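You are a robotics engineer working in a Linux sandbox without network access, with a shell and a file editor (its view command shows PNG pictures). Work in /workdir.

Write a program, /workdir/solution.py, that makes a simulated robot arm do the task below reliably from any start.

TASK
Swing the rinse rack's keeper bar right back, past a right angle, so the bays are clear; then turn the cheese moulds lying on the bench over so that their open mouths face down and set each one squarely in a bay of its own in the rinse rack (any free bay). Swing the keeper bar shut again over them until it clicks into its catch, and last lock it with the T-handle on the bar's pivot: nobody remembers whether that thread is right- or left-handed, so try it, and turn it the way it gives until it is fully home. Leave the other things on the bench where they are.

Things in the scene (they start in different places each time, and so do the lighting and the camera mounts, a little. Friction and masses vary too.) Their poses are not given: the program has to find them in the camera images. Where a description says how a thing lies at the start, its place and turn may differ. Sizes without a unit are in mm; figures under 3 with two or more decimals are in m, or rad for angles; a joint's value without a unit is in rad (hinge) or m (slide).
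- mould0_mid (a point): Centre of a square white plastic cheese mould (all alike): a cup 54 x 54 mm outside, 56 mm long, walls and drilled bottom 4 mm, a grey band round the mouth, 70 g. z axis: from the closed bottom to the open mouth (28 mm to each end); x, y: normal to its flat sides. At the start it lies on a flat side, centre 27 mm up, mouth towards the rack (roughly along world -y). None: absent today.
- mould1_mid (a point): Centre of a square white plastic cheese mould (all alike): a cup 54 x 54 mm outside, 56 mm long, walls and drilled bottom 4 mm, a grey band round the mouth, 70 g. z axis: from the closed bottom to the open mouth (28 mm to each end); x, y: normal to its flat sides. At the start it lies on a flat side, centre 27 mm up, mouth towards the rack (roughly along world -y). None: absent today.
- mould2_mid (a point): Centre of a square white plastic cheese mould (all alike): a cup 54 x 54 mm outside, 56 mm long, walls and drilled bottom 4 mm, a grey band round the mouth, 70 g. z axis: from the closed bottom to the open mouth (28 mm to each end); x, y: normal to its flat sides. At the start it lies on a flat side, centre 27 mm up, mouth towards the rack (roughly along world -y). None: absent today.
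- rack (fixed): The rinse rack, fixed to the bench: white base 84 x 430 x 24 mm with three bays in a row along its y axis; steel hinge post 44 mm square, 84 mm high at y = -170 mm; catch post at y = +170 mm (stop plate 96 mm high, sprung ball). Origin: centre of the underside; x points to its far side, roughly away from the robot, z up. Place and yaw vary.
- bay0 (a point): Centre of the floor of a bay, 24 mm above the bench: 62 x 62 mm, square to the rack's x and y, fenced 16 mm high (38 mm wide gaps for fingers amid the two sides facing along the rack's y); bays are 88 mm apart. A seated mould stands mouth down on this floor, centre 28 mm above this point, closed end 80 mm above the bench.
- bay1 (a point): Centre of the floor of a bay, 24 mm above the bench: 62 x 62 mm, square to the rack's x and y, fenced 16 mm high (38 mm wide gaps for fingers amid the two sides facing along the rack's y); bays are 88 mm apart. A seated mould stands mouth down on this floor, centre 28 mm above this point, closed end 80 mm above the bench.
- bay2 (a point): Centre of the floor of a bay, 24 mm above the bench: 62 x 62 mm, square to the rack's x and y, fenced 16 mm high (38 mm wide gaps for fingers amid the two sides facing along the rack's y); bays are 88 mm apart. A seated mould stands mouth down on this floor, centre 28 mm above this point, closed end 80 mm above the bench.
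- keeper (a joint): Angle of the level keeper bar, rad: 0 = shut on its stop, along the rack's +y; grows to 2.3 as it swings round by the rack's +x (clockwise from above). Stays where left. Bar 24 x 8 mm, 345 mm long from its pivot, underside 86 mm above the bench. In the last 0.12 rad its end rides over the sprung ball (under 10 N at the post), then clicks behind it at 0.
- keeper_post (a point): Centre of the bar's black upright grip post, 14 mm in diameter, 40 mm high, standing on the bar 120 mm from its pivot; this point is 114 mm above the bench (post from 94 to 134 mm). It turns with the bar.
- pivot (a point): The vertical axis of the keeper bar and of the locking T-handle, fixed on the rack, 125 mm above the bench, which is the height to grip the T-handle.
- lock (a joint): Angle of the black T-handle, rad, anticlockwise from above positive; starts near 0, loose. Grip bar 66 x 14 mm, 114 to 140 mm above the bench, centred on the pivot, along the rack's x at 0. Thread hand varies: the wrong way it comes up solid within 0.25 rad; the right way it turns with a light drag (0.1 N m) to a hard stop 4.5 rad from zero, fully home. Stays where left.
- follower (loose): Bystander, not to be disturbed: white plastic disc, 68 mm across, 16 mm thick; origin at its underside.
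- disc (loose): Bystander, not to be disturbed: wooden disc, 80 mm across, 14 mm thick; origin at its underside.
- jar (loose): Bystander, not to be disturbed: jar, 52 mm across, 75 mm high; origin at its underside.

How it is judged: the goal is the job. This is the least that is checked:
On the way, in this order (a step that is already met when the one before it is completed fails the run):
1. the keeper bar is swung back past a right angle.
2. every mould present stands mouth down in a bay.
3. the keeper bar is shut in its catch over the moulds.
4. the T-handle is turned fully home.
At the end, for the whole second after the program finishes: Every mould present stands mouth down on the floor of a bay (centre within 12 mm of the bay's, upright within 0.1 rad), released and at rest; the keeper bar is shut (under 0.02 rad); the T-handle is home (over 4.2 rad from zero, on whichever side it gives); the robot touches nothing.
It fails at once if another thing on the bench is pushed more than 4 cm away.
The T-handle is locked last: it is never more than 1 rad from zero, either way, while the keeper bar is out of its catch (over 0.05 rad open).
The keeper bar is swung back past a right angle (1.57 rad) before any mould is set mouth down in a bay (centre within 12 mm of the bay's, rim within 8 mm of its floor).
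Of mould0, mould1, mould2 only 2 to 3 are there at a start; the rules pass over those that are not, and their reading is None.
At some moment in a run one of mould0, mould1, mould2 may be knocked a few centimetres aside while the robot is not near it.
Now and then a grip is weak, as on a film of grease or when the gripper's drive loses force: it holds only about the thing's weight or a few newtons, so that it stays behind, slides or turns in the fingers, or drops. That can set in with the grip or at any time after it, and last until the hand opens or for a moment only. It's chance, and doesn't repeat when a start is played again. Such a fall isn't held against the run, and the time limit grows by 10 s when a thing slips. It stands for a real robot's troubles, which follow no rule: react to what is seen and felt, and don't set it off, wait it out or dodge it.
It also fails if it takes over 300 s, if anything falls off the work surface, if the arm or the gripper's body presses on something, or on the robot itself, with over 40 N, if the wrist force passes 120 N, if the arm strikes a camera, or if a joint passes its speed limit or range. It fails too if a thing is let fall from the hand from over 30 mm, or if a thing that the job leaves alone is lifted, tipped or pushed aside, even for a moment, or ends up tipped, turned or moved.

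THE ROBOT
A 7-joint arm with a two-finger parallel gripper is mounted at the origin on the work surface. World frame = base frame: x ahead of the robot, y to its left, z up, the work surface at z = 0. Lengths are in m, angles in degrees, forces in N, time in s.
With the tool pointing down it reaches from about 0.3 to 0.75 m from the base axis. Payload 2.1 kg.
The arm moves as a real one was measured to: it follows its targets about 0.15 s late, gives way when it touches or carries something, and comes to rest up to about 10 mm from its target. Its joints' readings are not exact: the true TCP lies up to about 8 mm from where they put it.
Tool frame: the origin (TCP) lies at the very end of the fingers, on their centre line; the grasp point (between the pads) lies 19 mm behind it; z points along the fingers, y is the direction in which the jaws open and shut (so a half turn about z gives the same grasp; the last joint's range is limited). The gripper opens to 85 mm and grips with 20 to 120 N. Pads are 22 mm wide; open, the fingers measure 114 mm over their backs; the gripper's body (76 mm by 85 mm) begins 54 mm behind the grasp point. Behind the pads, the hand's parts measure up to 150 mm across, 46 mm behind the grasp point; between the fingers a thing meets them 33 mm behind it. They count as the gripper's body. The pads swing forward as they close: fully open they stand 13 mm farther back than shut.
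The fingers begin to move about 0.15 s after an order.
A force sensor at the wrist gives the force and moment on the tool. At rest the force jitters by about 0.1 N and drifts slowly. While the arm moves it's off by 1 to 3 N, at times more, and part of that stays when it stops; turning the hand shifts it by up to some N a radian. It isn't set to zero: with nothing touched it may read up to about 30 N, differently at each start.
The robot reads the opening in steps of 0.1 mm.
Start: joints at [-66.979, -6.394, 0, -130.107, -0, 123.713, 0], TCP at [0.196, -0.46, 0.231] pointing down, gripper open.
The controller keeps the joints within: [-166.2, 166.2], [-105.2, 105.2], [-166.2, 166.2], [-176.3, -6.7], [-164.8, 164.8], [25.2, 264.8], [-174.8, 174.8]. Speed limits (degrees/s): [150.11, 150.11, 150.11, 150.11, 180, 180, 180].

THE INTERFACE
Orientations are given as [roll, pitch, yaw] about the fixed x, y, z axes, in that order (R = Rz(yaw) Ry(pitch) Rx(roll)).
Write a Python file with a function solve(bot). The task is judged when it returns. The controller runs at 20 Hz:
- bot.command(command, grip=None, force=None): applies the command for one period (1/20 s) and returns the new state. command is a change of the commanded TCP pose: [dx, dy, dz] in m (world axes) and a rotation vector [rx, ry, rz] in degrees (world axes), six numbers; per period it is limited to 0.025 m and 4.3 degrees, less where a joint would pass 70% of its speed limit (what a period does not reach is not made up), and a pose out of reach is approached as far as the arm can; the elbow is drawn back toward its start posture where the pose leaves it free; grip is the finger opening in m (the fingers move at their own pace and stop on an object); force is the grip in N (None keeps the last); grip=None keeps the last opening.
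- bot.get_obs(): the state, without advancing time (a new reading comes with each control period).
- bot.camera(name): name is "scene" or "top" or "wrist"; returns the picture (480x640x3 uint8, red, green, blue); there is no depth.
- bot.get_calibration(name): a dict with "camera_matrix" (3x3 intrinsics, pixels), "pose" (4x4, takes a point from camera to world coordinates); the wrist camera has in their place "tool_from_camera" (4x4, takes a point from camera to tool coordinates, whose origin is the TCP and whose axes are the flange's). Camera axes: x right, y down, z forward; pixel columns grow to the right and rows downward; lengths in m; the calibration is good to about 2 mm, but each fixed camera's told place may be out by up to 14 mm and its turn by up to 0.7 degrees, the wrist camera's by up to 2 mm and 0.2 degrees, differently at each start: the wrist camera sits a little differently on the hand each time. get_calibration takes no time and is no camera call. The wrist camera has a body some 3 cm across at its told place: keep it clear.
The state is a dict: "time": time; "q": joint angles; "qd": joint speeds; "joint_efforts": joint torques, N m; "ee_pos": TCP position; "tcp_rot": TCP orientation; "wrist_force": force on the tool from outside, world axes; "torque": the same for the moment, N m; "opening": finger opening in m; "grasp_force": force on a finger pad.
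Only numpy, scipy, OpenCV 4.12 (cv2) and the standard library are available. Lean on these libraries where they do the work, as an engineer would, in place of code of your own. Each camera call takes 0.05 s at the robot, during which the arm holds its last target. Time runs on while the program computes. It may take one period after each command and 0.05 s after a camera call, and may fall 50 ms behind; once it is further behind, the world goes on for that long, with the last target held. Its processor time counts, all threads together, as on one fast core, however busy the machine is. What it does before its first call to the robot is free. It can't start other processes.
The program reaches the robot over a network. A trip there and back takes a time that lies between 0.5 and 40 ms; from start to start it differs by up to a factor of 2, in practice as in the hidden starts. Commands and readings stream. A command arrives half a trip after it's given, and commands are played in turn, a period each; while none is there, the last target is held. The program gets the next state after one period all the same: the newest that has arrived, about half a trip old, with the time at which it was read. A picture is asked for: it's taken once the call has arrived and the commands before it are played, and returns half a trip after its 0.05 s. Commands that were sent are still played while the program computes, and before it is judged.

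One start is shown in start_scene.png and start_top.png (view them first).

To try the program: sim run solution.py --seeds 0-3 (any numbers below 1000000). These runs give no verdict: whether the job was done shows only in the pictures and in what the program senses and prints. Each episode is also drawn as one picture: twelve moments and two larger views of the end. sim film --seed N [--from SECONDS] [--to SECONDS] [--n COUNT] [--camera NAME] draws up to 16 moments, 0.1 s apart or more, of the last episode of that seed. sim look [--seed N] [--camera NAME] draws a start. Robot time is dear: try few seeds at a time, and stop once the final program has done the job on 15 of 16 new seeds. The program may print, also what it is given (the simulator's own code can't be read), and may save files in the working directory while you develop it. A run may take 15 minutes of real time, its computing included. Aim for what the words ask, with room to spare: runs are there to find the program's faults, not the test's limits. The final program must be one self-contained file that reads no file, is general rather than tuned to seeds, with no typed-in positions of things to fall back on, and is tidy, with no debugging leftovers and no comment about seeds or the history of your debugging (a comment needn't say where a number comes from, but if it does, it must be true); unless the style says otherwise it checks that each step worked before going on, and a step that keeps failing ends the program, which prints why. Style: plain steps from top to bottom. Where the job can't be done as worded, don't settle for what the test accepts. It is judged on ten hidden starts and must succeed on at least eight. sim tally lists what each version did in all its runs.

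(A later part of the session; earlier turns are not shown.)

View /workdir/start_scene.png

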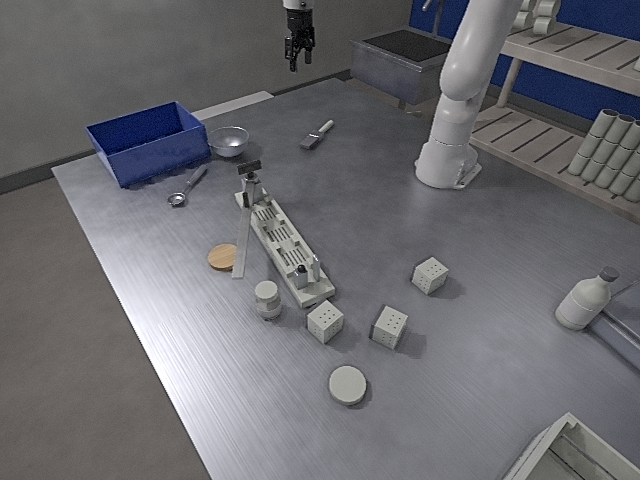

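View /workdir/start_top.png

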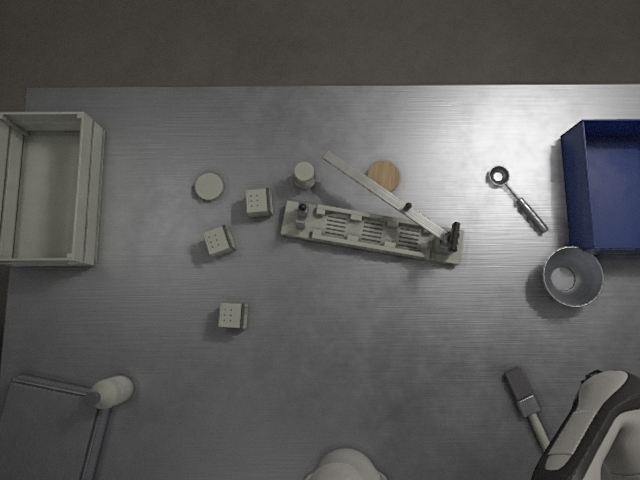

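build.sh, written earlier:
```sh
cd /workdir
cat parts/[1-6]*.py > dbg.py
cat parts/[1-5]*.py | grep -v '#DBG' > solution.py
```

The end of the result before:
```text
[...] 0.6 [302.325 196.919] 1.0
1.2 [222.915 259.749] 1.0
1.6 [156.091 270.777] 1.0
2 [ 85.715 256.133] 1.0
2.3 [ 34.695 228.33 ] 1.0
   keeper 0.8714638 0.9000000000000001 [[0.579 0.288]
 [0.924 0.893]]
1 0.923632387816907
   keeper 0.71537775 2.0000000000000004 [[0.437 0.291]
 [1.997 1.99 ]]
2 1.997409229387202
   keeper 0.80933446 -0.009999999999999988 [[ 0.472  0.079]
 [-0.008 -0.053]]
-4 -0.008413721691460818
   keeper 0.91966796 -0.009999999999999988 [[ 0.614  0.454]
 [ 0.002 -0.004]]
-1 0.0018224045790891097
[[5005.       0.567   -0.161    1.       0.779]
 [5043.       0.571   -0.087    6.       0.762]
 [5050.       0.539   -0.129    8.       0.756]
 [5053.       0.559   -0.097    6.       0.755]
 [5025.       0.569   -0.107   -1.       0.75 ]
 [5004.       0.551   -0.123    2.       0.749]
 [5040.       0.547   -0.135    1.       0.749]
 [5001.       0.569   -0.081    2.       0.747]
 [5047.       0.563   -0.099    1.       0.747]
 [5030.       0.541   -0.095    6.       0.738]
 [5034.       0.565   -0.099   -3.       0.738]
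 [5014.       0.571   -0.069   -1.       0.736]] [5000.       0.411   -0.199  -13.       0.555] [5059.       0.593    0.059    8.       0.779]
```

```bash
cd /workdir && python3 - <<'E'
p='parts/5_steps.py';s=open(p).read()
old=s[s.index('    def on_post(angle):'):s.index('    def swing(start')]
new='''    # If the post swings far out, the hand leans back along the bar so that the elbow stays bent.
    beyond = np.linalg.norm(scene.pivot[:2, 3]) + POST_RADIUS - EASY_REACH
    lean = np.arcsin(np.clip(beyond / WRIST_TO_TCP, 0, 0.5))

    def on_post(angle):
        grip = apply(scene.pivot @ frame(rotvec=-Z * angle), (0, POST_RADIUS + 0.012 * np.tan(lean), 0.11))
        return np.r_[grip, 0, -lean, heading(scene.pivot) + np.pi / 2 - max(angle, 0)]

'''
s=s.replace(old,new);open(p,'w').write(s)
p='parts/3_arm.py';s=open(p).read()
s=s.replace('''LINKS = [frame''','''WRIST_TO_TCP = 0.2804
EASY_REACH = 0.73            # from the base axis, with the fingers pointing down
LINKS = [frame''').replace('0.384, 0, 0.2804)','0.384, 0, WRIST_TO_TCP)')
open(p,'w').write(s)
E
sh build.sh; sed -n 1,10p parts/3_arm.py; sim run dbg.py --seeds 2001,2003 2>&1 | grep -v -E "^ +(at|grasp|in hand|set down|insert|offset|round|bay|handle) "
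```

```text
# ---------------------------------------------------------------- the arm

WRIST_TO_TCP = 0.2804
EASY_REACH = 0.73            # from the base axis, with the fingers pointing down
LINKS = [frame(X * a, X * twist * DEG) @ frame(Z * d) for a, d, twist in zip(
    (0, 0, 0, 0.0825, -0.0825, 0, 0.088), (0.333, 0, 0.316, 0, 0.384, 0, WRIST_TO_TCP), (0, -90, 90, 90, -90, 90, 90))]
# Joint ranges to plan in: short of the stops, of a straight elbow and of a straight wrist.
JOINT_LOW = np.array([-150, -90, -1, -173, -150, 40, -169]) * DEG
JOINT_HIGH = np.array([150, 90, 1, -45, 150, 172, 169]) * DEG

seed 2001: ran (153.61 s, 3.67 s of it while the program computed)
  peaks (forces smoothed over 0.04 s; joint_speed as a share of its limit): {'wrist_N': 16.25, 'joint_speed': 0.53}
  printed:
       keeper 0.8486221 0.6000000000000001 [[0.6327 0.6208]
     [0.6075 0.6076]]
       3.0 s  rack at [ 0.587 -0.194  0.004], keeper at 0.61 rad
       keeper 0.6989059 2.0300000000000002 [[0.4674 0.3018]
     [2.0255 2.0395]]
      11.6 s  keeper at 2.026 rad
      27.3 s  2 moulds found
      35.6 s  the grip is weak or the mould slipped as it was lifted
      54.4 s  mould set down
      59.6 s  the grip is weak or the mould slipped as it was lifted
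      75.4 s  mould seated
      92.2 s  mould set down
     104.8 s  mould seated
       keeper 0.8304634 -0.009999999999999988 [[ 0.6586  0.3619]
     [ 0.002  -0.0105]]
     129.7 s  keeper at 0.002 rad
       turn 0.698925430411636 0.6950908519451712 False -0.35928276726452046 0.012635
       turn 1.4950626116609427 1.4966671101173552 False -0.414247508799251 0.012635
     139.1 s  T-handle at 2.11 rad
       turn 2.09324148819367 2.0987453962417457 False -0.7609255842942173 0.012502000000000001
       turn 0.7266507001501781 0.3385098292154698 True -0.6175199451563329 0.012502000000000001
     150.2 s  T-handle at 4.43 rad, solid
       keeper 0.83517677 1.3877787807814457e-17 [[ 0.6054  0.4063]
     [ 0.006  -0.0113]]
     152.2 s  keeper at 0.006 rad
     152.2 s  done: 2 moulds seated, keeper shut, T-handle home
    d/run_2019.pkl
seed 2003: ran (168.62 s, 4.35 s of it while the program computed)
  peaks (forces smoothed over 0.04 s; joint_speed as a share of its limit): {'wrist_N': 16.55, 'joint_speed': 0.53}
  printed:
       keeper 0.6870006 0.3400000000000001 [[0.4144 0.2543]
     [0.3504 0.3297]]
       3.0 s  rack at [ 0.569 -0.165  0.004], keeper at 0.35 rad
       keeper 0.52017945 2.0200000000000005 [[0.3839 0.3715]
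     [2.0226 2.0229]]
      11.8 s  keeper at 2.023 rad
      27.7 s  3 moulds found
      45.1 s  mould set down
      58.0 s  mould seated
      74.3 s  mould set down
      87.2 s  mould seated
     102.3 s  mould set down
     117.1 s  mould set down
     130.6 s  mould seated
       keeper 0.6340884 1.3877787807814457e-17 [[ 0.472   0.2692  0.1302]
     [ 0.0037 -0.011  -0.0592]]
     144.5 s  keeper at 0.004 rad
       turn 0.5963280945029817 0.14473965615412726 True -0.6386888696119861 0.012635
     148.9 s  the thread does not give that way
       turn -0.7459019317733316 -0.7433923018955179 False 0.062315962337674384 0.012635
       turn -2.881654710987159 -2.9027726674236276 False 0.18796702221196016 0.012635
     155.8 s  T-handle at -3.45 rad
       turn -0.7467535771716931 -0.7503862702493169 False 0.1169929698989147 0.012635
       turn -0.7334950080623734 -0.35205018998719595 True 0.1678972110581271 0.012635
     165.3 s  T-handle at -4.43 rad, solid
       keeper 0.66779906 -0.01999999999999999 [[ 0.4586  0.3111  0.1142]
     [ 0.0051 -0.0146 -0.0458]]
     167.2 s  keeper at 0.005 rad
     167.2 s  done: 3 moulds seated, keeper shut, T-handle home
    d/run_368.pkl
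seed 2001 drawn, picture: /workdir/pics/film_30_2001.png
seed 2003 drawn, picture: /workdir/pics/film_30_2003.png
2 run
```

```bash
cd /workdir && cat > t23.py <<'E'
from t2 import *
from dev import rect
out=[]
for f in ['d/run_2019.pkl','d/run_368.pkl','d/run_4231.pkl']:
    V=views(f);shots=pickle.load(open(f,'rb'))[1];rack=refine_rack(V[1],find_rack(V[0]),.032,LEVEL);piv=rack@frame(Y*PIVOT_Y)
    row=[]
    for i in (-2,-1):
        v=V[i];m=rectangle(Z*.14,.033,.007,1,(12,4))
        best=max((fit_edges(v,piv@frame(rotvec=Z*a),m,FREE[[0,1,5]],(6,4,3,2)) for a in (4.5,-4.5)),key=lambda x:x[1])
        print(f,i,wrap(heading(best[0])-heading(piv),np.pi),best[1],wrap(4.5,np.pi),apply(inv(piv),best[0][:3,3]))
        row.append(rect(shots[i][1],v.K,v.camera,piv[:2,3],piv[2,3]+.14,.0003,(400,400),heading(piv)))
    out.append(np.vstack(row))
cv2.imwrite('m.png',np.hstack(out)[...,::-1])
E
python3 t23.py
```

View /workdir/m.png

```text
d/run_2019.pkl -2 -1.2562511405209902 0.30952380952380953 1.3584073464102069 [-0.     0.001  0.   ]
d/run_2019.pkl -1 1.3521155285906543 0.4523809523809524 1.3584073464102069 [-0.     0.002  0.   ]
d/run_368.pkl -2 -1.360027691710016 0.35714285714285715 1.3584073464102069 [-0.001  0.002  0.   ]
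d/run_368.pkl -1 -1.376029931523587 0.3333333333333333 1.3584073464102069 [-0.001  0.003  0.   ]
d/run_4231.pkl -2 1.3864390292823736 0.2619047619047619 1.3584073464102069 [-0.  0.  0.]
d/run_4231.pkl -1 1.3479825692470273 0.19047619047619047 1.3584073464102069 [-0.     0.002  0.   ]
```

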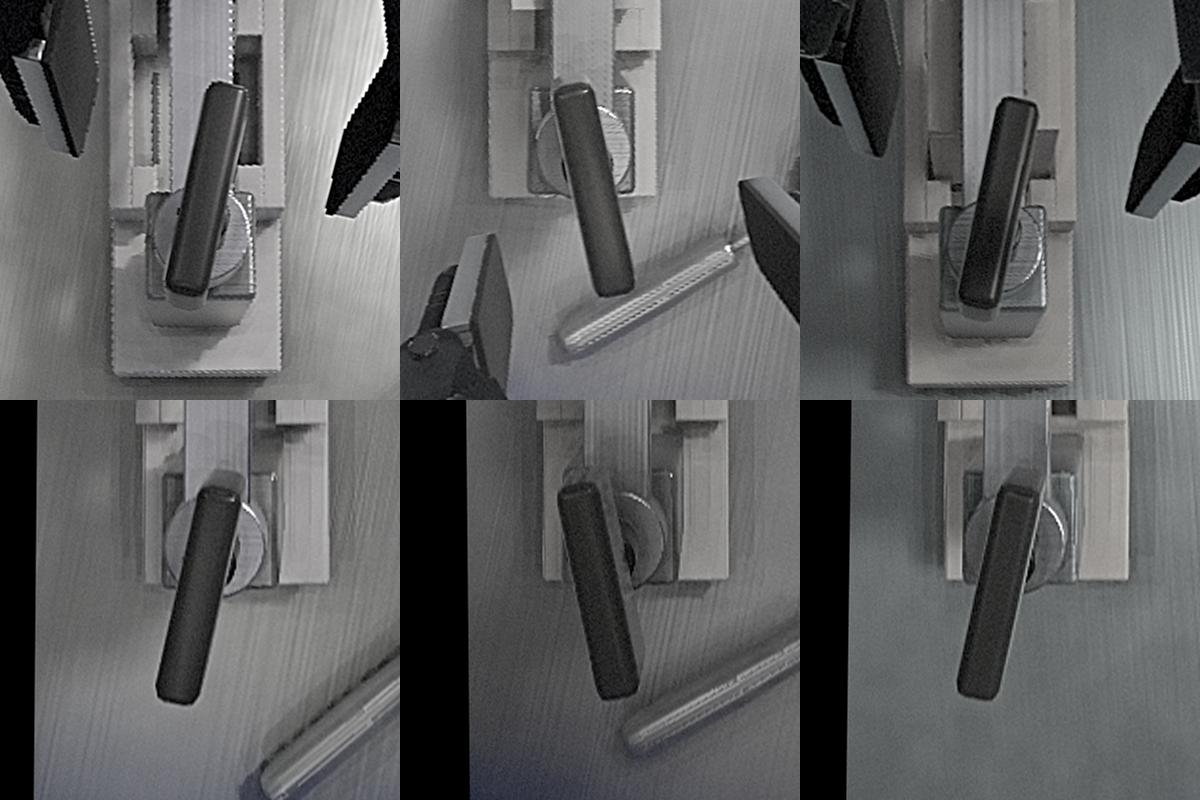

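```bash
cd /workdir && md5sum solution.py && grep -n -i -E "dbg|seed|open\(|pickle" solution.py; python3 -m pyflakes solution.py 2>&1 | head; sim run solution.py --seeds 3000-3003 2>&1; python3 ends.py 3000 3001 3002 3003
```

View /workdir/m.png

```text
62e2af50414ffa832adf617c963e20b6  solution.py
seed 3000: ran (181.29 s, 5.78 s of it while the program computed)
  peaks (forces smoothed over 0.04 s; joint_speed as a share of its limit): {'wrist_N': 20.57, 'joint_speed': 0.7}
  printed:
       2.8 s  rack at [ 0.47  -0.031  0.002], keeper at 0.22 rad
      11.8 s  keeper at 1.990 rad
      27.2 s  3 moulds found
      35.6 s  the grip is weak or the mould slipped as it was lifted
      56.2 s  mould set down
      69.7 s  mould seated
      86.0 s  mould set down
      98.8 s  mould seated
     112.8 s  mould set down
     129.0 s  mould set down
     142.8 s  mould seated
     156.3 s  keeper at 0.003 rad
     161.4 s  the thread does not give that way
     168.0 s  T-handle at -3.05 rad
     178.1 s  T-handle at -4.47 rad, solid
     180.0 s  keeper at 0.002 rad
     180.0 s  done: 3 moulds seated, keeper shut, T-handle home
seed 3001: ran (151.77 s, 3.16 s of it while the program computed)
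  peaks (forces smoothed over 0.04 s; joint_speed as a share of its limit): {'wrist_N': 18.61, 'joint_speed': 0.6}
  printed:
       3.1 s  rack at [ 0.543 -0.082  0.005], keeper at 0.87 rad
      10.9 s  keeper at 2.011 rad
      26.2 s  2 moulds found
      43.5 s  mould set down
      55.3 s  mould seated
      63.2 s  the grip is weak or the mould slipped as it was lifted
      82.6 s  mould set down
      88.1 s  the grip is weak or the mould slipped as it was lifted
     104.7 s  mould seated
     128.3 s  keeper at 0.002 rad
     137.5 s  T-handle at 2.31 rad
     148.3 s  T-handle at 4.49 rad, solid
     150.5 s  keeper at 0.002 rad
     150.5 s  done: 2 moulds seated, keeper shut, T-handle home
seed 3002: ran (147.25 s, 3.7 s of it while the program computed)
  peaks (forces smoothed over 0.04 s; joint_speed as a share of its limit): {'wrist_N': 20.24, 'joint_speed': 0.7}
  printed:
       2.6 s  rack at [ 0.451 -0.001  0.004], keeper at 0.98 rad
      10.2 s  keeper at 2.011 rad
      25.1 s  2 moulds found
      44.0 s  mould set down
      57.0 s  mould seated
      64.0 s  the grip is weak or the mould slipped as it was lifted
      85.5 s  mould set down
      98.8 s  mould seated
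     123.1 s  keeper at -0.004 rad
     133.2 s  T-handle at 2.49 rad
     143.9 s  T-handle at 4.44 rad, solid
     145.9 s  keeper at -0.001 rad
     145.9 s  done: 2 moulds seated, keeper shut, T-handle home
seed 3003: ran (168.05 s, 4.11 s of it while the program computed)
  peaks (forces smoothed over 0.04 s; joint_speed as a share of its limit): {'wrist_N': 16.43, 'joint_speed': 0.61}
  printed:
       2.9 s  rack at [ 0.5   -0.078  0.003], keeper at 0.78 rad
      10.6 s  keeper at 2.002 rad
      25.8 s  3 moulds found
      43.6 s  mould set down
      56.4 s  mould seated
      74.6 s  mould set down
      87.8 s  mould seated
     102.0 s  mould set down
     117.5 s  mould set down
     130.4 s  mould seated
     144.7 s  keeper at -0.022 rad
     154.0 s  T-handle at 2.28 rad
     164.6 s  T-handle at 4.49 rad, solid
     166.7 s  keeper at 0.002 rad
     166.7 s  done: 3 moulds seated, keeper shut, T-handle home
seed 3000 drawn, picture: /workdir/pics/film_34_3000.png
seed 3001 drawn, picture: /workdir/pics/film_34_3001.png
seed 3002 drawn, picture: /workdir/pics/film_34_3002.png
seed 3003 drawn, picture: /workdir/pics/film_34_3003.png
4 run
```

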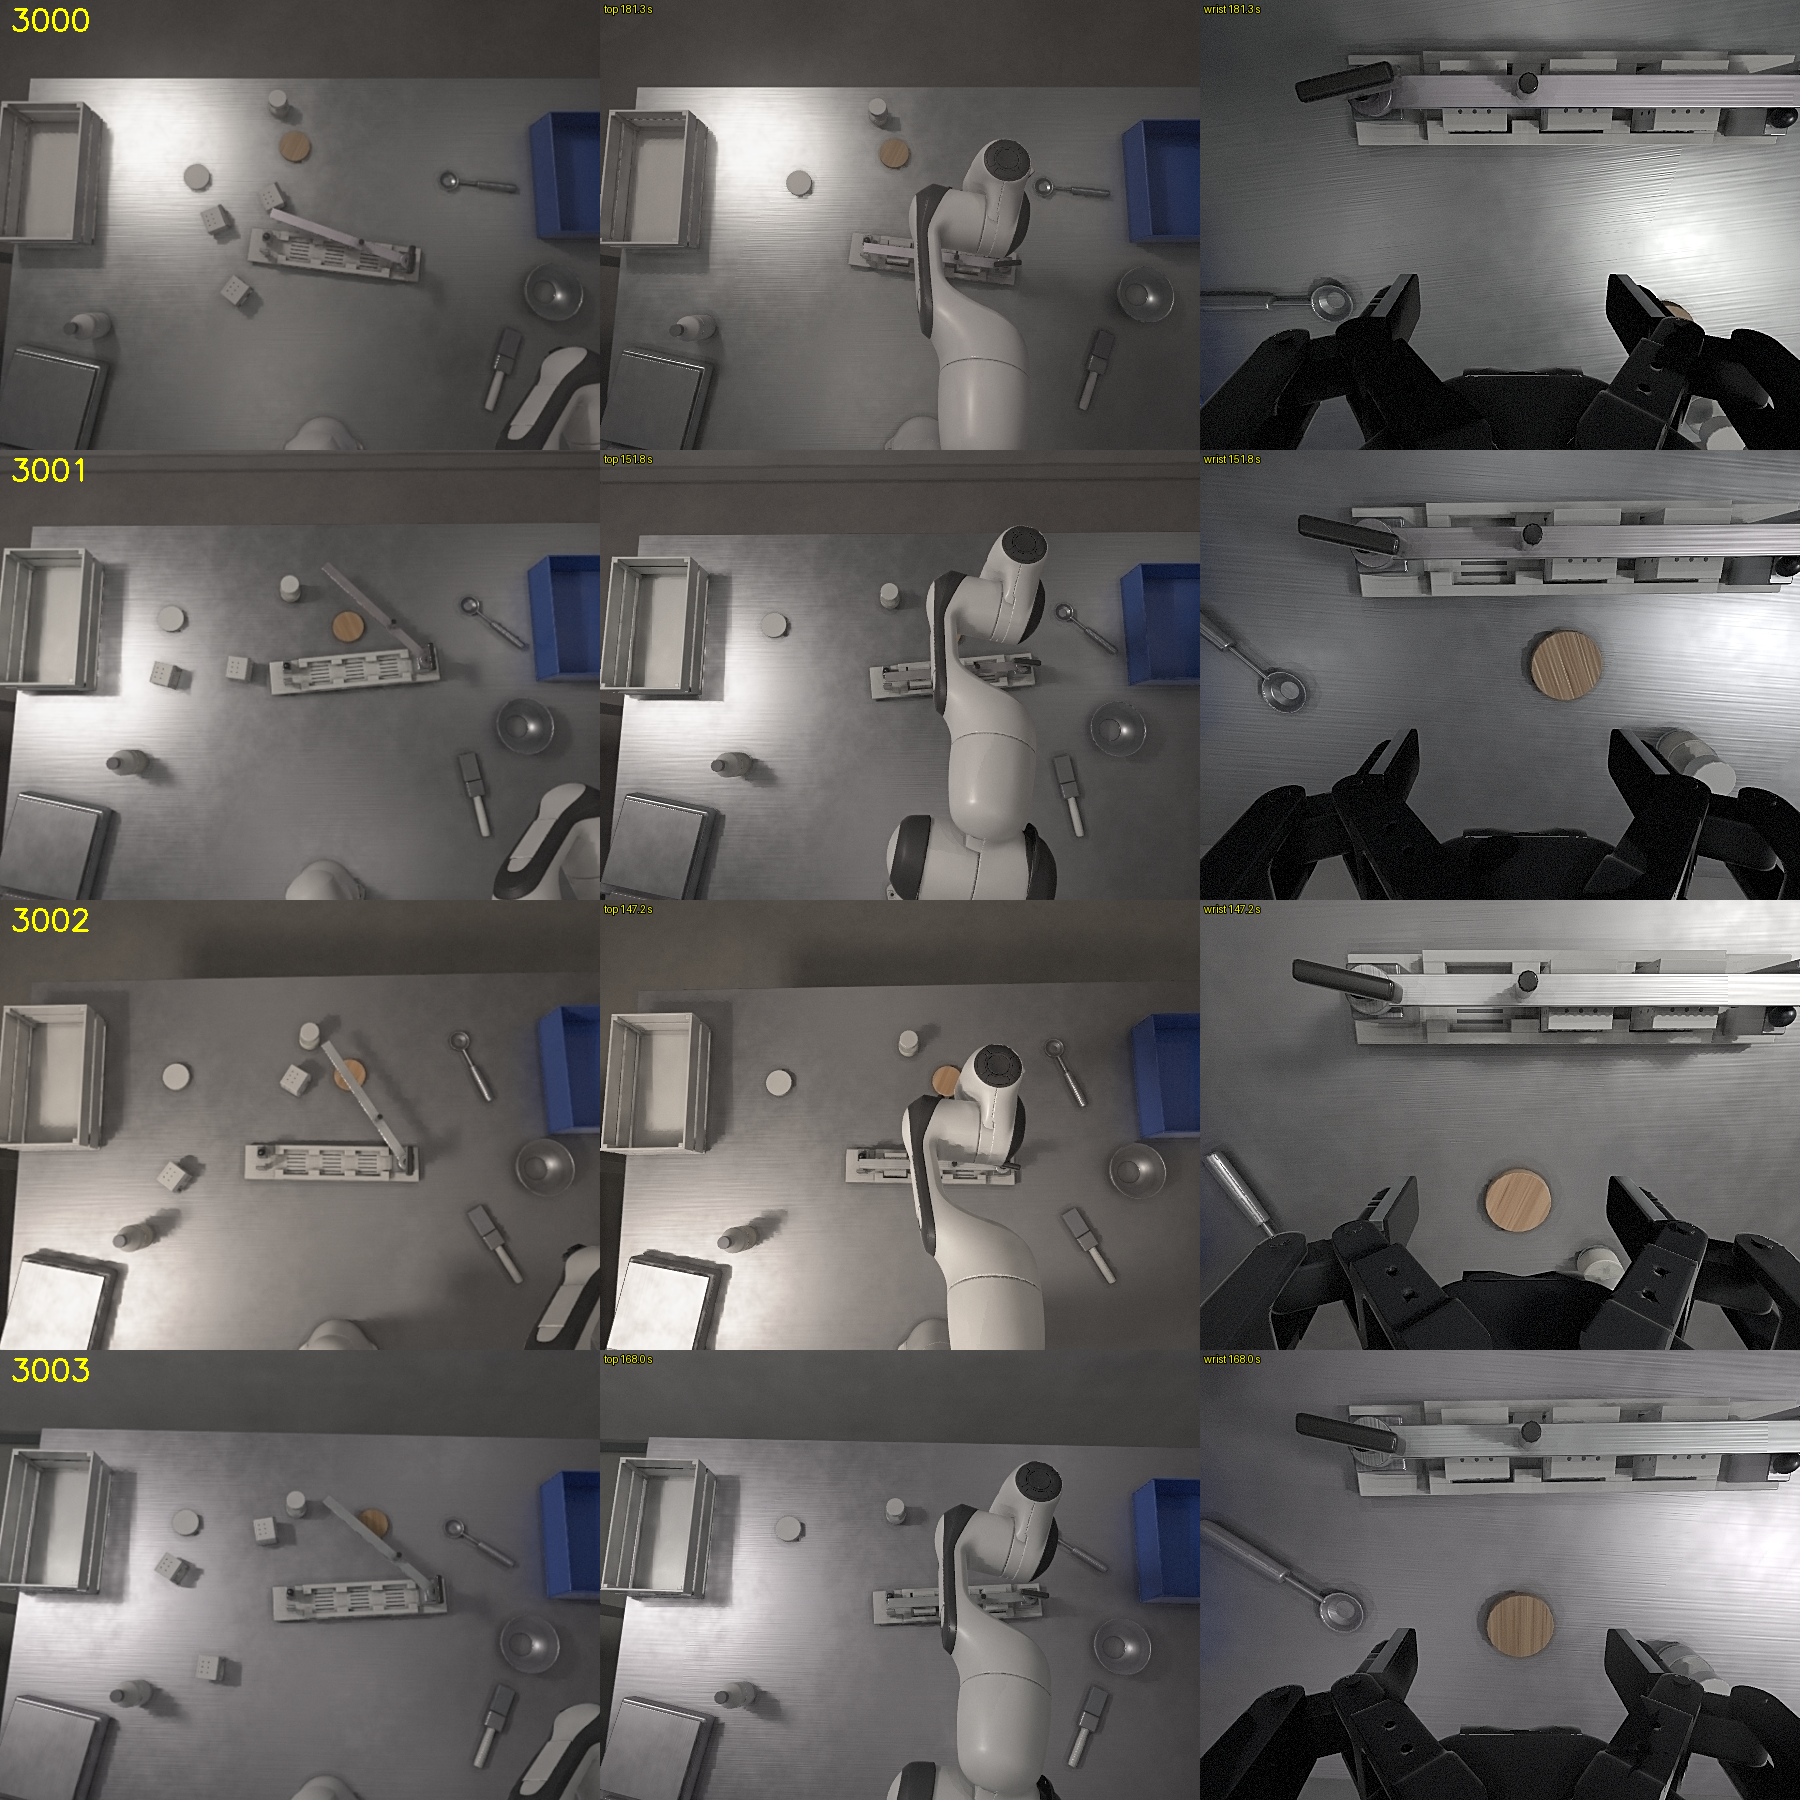

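```bash
cd /workdir && sim run solution.py --seeds 3004-3007 2>&1; python3 ends.py 3004 3005 3006 3007; sim tally | tail -1
```

View /workdir/m.png

```text
seed 3004: ran (134.01 s, 3.38 s of it while the program computed)
  peaks (forces smoothed over 0.04 s; joint_speed as a share of its limit): {'wrist_N': 17.4, 'joint_speed': 0.53}
  printed:
       3.2 s  rack at [ 0.6   -0.003  0.004], keeper at 0.69 rad
      11.4 s  keeper at 1.992 rad
      26.2 s  2 moulds found
      43.4 s  mould set down
      54.7 s  mould seated
      72.4 s  mould set down
      85.5 s  mould seated
     109.7 s  keeper at 0.002 rad
     114.4 s  the thread does not give that way
     120.9 s  T-handle at -3.06 rad
     130.8 s  T-handle at -4.52 rad, solid
     132.7 s  keeper at 0.004 rad
     132.7 s  done: 2 moulds seated, keeper shut, T-handle home
seed 3005: ran (181.02 s, 4.89 s of it while the program computed)
  peaks (forces smoothed over 0.04 s; joint_speed as a share of its limit): {'wrist_N': 23.53, 'joint_speed': 0.52}
  printed:
       3.1 s  rack at [ 0.558 -0.068  0.002], keeper at 0.40 rad
      12.0 s  keeper at 2.001 rad
      27.4 s  3 moulds found
      44.5 s  mould set down
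      57.9 s  mould seated
      75.7 s  mould set down
      89.3 s  mould seated
     104.2 s  mould set down
     110.5 s  the grip is weak or the mould slipped as it was lifted
     129.4 s  mould set down
     142.7 s  mould seated
     156.5 s  keeper at 0.002 rad
     161.1 s  the thread does not give that way
     167.7 s  T-handle at -3.23 rad
     177.8 s  T-handle at -4.49 rad, solid
     179.7 s  keeper at 0.003 rad
     179.7 s  done: 3 moulds seated, keeper shut, T-handle home
seed 3006: ran (138.05 s, 3.42 s of it while the program computed)
  peaks (forces smoothed over 0.04 s; joint_speed as a share of its limit): {'wrist_N': 18.99, 'joint_speed': 0.71}
  printed:
       2.5 s  rack at [ 0.44  -0.028  0.003], keeper at 0.66 rad
      10.7 s  keeper at 2.015 rad
      25.8 s  2 moulds found
      45.2 s  mould set down
      58.3 s  mould seated
      75.4 s  mould set down
      88.7 s  mould seated
     112.9 s  keeper at -0.000 rad
     118.2 s  the thread does not give that way
     124.8 s  T-handle at -3.10 rad
     134.9 s  T-handle at -4.52 rad, solid
     136.7 s  keeper at 0.000 rad
     136.7 s  done: 2 moulds seated, keeper shut, T-handle home
seed 3007: ran (133.97 s, 3.38 s of it while the program computed)
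  peaks (forces smoothed over 0.04 s; joint_speed as a share of its limit): {'wrist_N': 19.04, 'joint_speed': 0.56}
  printed:
       2.8 s  rack at [ 0.504 -0.089  0.005], keeper at 0.51 rad
      11.1 s  keeper at 2.002 rad
      26.1 s  2 moulds found
      44.3 s  mould set down
      57.2 s  mould seated
      73.1 s  mould set down
      86.0 s  mould seated
     109.9 s  keeper at -0.002 rad
     114.6 s  the thread does not give that way
     121.1 s  T-handle at -3.27 rad
     130.8 s  T-handle at -4.55 rad, solid
     132.7 s  keeper at 0.002 rad
     132.7 s  done: 2 moulds seated, keeper shut, T-handle home
seed 3004 drawn, picture: /workdir/pics/film_38_3004.png
seed 3005 drawn, picture: /workdir/pics/film_38_3005.png
seed 3006 drawn, picture: /workdir/pics/film_38_3006.png
seed 3007 drawn, picture: /workdir/pics/film_38_3007.png
4 run
version 14, solution.py as it stands: 8 runs, on seeds 3000-3007; peak wrist force 24 N, highest fall 0 mm, largest shift of a thing to be left alone 0 mm
```

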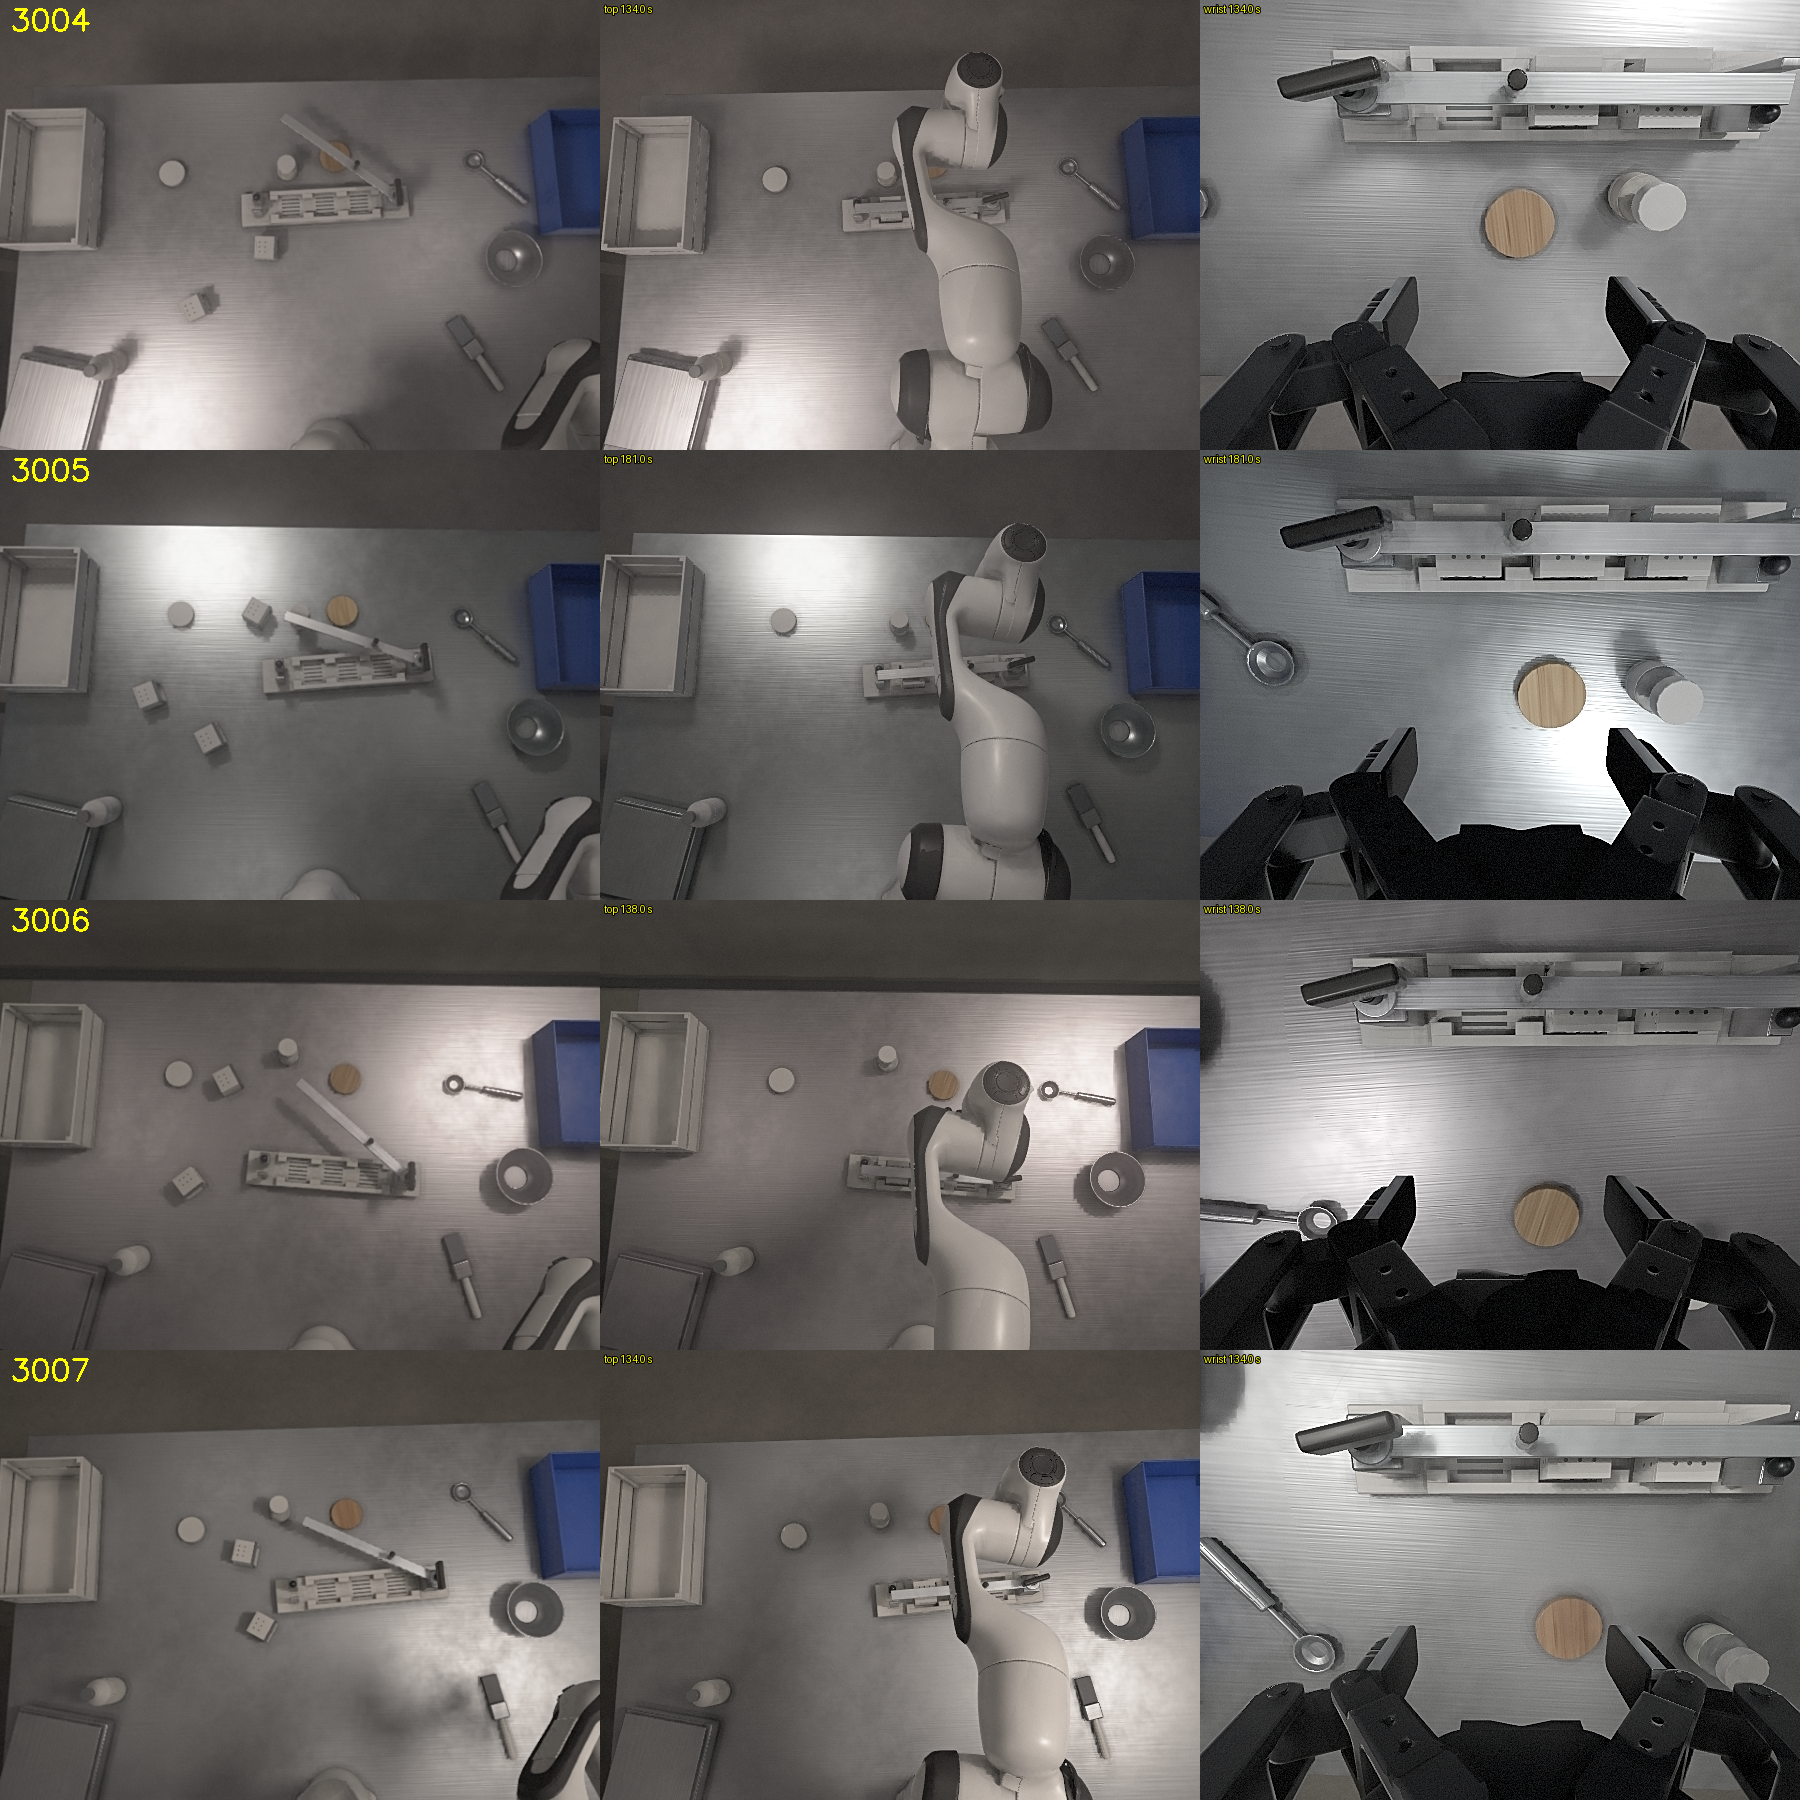

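```bash
cd /workdir && sim run solution.py --seeds 3008-3011 2>&1; python3 ends.py 3008 3009 3010 3011; sim tally | tail -1
```

View /workdir/m.png

```text
seed 3008: ran (186.68 s, 4.38 s of it while the program computed)
  peaks (forces smoothed over 0.04 s; joint_speed as a share of its limit): {'wrist_N': 15.96, 'joint_speed': 0.67}
  printed:
       2.5 s  rack at [ 0.45  -0.143  0.003], keeper at 0.42 rad
      11.2 s  keeper at 1.994 rad
      26.8 s  3 moulds found
      45.2 s  mould set down
      58.7 s  mould seated
      76.1 s  mould set down
      89.6 s  mould seated
      99.2 s  the grip is weak or the mould slipped as it was lifted
     118.6 s  mould set down
     131.9 s  mould seated
     146.0 s  keeper at 2.116 rad
     151.7 s  keeper at 2.034 rad
     157.6 s  keeper at 2.152 rad
     163.3 s  keeper at -0.002 rad
     172.5 s  T-handle at 2.11 rad
     183.2 s  T-handle at 4.50 rad, solid
     185.4 s  keeper at 2.024 rad
     185.4 s  stopped: the keeper bar left its catch while the handle was turned
seed 3009: ran (154.19 s, 4.08 s of it while the program computed)
  peaks (forces smoothed over 0.04 s; joint_speed as a share of its limit): {'wrist_N': 15.47, 'joint_speed': 0.63}
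  printed:
       2.9 s  rack at [ 0.608 -0.132  0.003], keeper at 0.85 rad
      10.6 s  keeper at 2.011 rad
      25.3 s  3 moulds found
      42.2 s  mould set down
      55.2 s  mould seated
      71.6 s  mould set down
      84.0 s  mould seated
     103.0 s  mould set down
     115.8 s  mould seated
     129.6 s  keeper at 0.002 rad
     134.6 s  the thread does not give that way
     141.1 s  T-handle at -3.01 rad
     151.0 s  T-handle at -4.48 rad, solid
     152.9 s  keeper at 0.007 rad
     152.9 s  done: 3 moulds seated, keeper shut, T-handle home
seed 3010: ran (154.2 s, 3.76 s of it while the program computed)
  peaks (forces smoothed over 0.04 s; joint_speed as a share of its limit): {'wrist_N': 16.75, 'joint_speed': 0.57}
  printed:
       2.7 s  rack at [ 0.52  -0.1    0.004], keeper at 0.95 rad
      10.3 s  keeper at 2.013 rad
      25.2 s  3 moulds found
      43.4 s  mould set down
      55.8 s  mould seated
      71.8 s  mould set down
      84.5 s  mould seated
     102.7 s  mould set down
     115.7 s  mould seated
     129.6 s  keeper at 0.002 rad
     134.2 s  the thread does not give that way
     140.8 s  T-handle at -3.10 rad
     151.0 s  T-handle at -4.65 rad, solid
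     152.9 s  keeper at 0.002 rad
     152.9 s  done: 3 moulds seated, keeper shut, T-handle home
seed 3011: ran (135.62 s, 3.03 s of it while the program computed)
  peaks (forces smoothed over 0.04 s; joint_speed as a share of its limit): {'wrist_N': 20.58, 'joint_speed': 0.63}
  printed:
       2.6 s  rack at [ 0.477 -0.101  0.003], keeper at 0.44 rad
      11.2 s  keeper at 2.007 rad
      26.5 s  2 moulds found
      43.6 s  mould set down
      56.9 s  mould seated
      74.5 s  mould set down
      88.1 s  mould seated
     112.1 s  keeper at 0.003 rad
     121.4 s  T-handle at 2.27 rad
     132.3 s  T-handle at 4.51 rad, solid
     134.3 s  keeper at 0.004 rad
     134.3 s  done: 2 moulds seated, keeper shut, T-handle home
seed 3008 drawn, picture: /workdir/pics/film_42_3008.png
seed 3009 drawn, picture: /workdir/pics/film_42_3009.png
seed 3010 drawn, picture: /workdir/pics/film_42_3010.png
seed 3011 drawn, picture: /workdir/pics/film_42_3011.png
4 run
version 14, solution.py as it stands: 12 runs, on seeds 3000-3011; peak wrist force 24 N, highest fall 0 mm, largest shift of a thing to be left alone 0 mm
```

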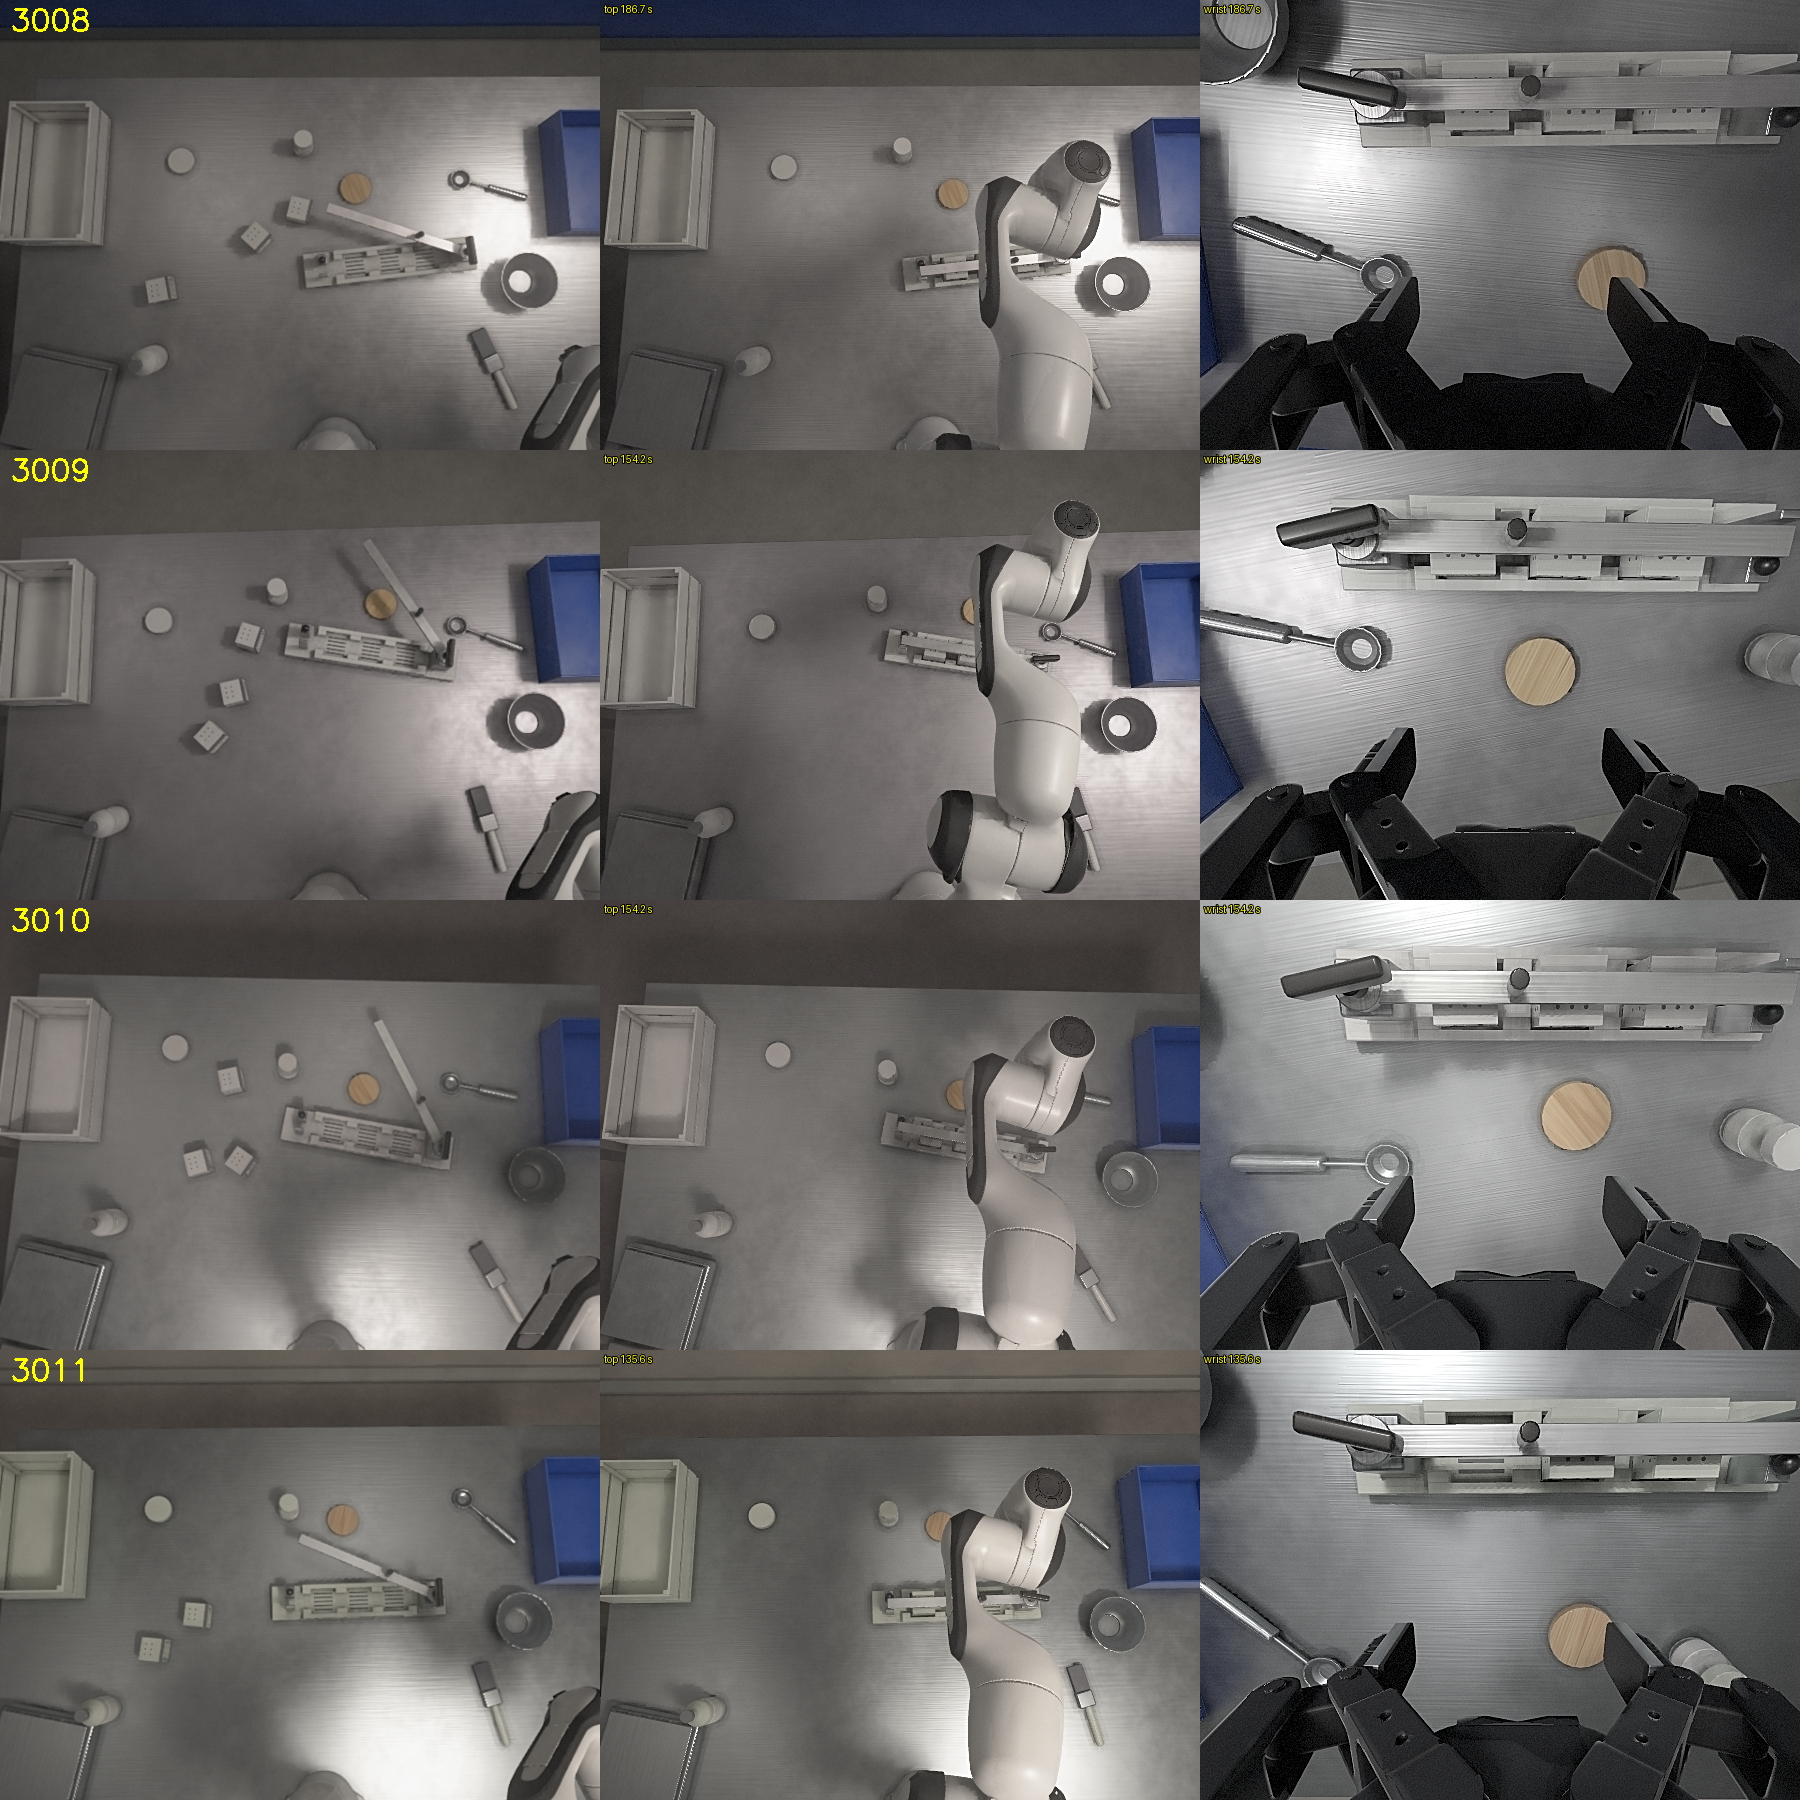

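```bash
cd /workdir && python3 - <<'E'
s=open('dbg.py').read()
s=s.replace('_solve = solve\n','''def _solve(bot):
    arm, scene = Arm(bot), Scene()
    locate_rack(arm, scene)
    swing_keeper(arm, scene, KEEPER_OPEN)
    scene.keeper = 2.0
    swing_keeper(arm, scene, 0)
''').replace("'d/run_%d.pkl'","'d/kp_%d.pkl'")
open('kp.py','w').write(s)
E
sim run kp.py --seeds 3008,3009,3006,3003,3007 2>&1 | grep -E "seed|keeper at|pkl"
```

```text
seed 3008: ran (15.46 s, 0.54 s of it while the program computed)
       2.6 s  rack at [ 0.45  -0.143  0.004], keeper at 2.10 rad
       8.5 s  keeper at 2.146 rad
      14.1 s  keeper at 2.001 rad
    d/kp_5194.pkl
seed 3009: ran (23.17 s, 0.4 s of it while the program computed)
       3.0 s  rack at [ 0.609 -0.132  0.003], keeper at 0.85 rad
      10.7 s  keeper at 2.010 rad
      21.9 s  keeper at -0.001 rad
    d/kp_8735.pkl
seed 3006: ran (22.86 s, 0.38 s of it while the program computed)
       2.5 s  rack at [ 0.44  -0.028  0.003], keeper at 0.65 rad
      10.7 s  keeper at 2.014 rad
      21.5 s  keeper at 0.000 rad
    d/kp_6844.pkl
seed 3003: ran (22.89 s, 0.38 s of it while the program computed)
       2.9 s  rack at [ 0.5   -0.078  0.003], keeper at 0.78 rad
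      10.6 s  keeper at 2.004 rad
      21.6 s  keeper at 0.000 rad
    d/kp_5941.pkl
seed 3007: ran (23.28 s, 0.4 s of it while the program computed)
       2.8 s  rack at [ 0.504 -0.089  0.004], keeper at 0.51 rad
      11.1 s  keeper at 2.004 rad
      22.0 s  keeper at -0.000 rad
    d/kp_361.pkl
seed 3003 drawn, picture: /workdir/pics/film_47_3003.png
seed 3006 drawn, picture: /workdir/pics/film_47_3006.png
seed 3007 drawn, picture: /workdir/pics/film_47_3007.png
seed 3008 drawn, picture: /workdir/pics/film_47_3008.png
seed 3009 drawn, picture: /workdir/pics/film_47_3009.png
```

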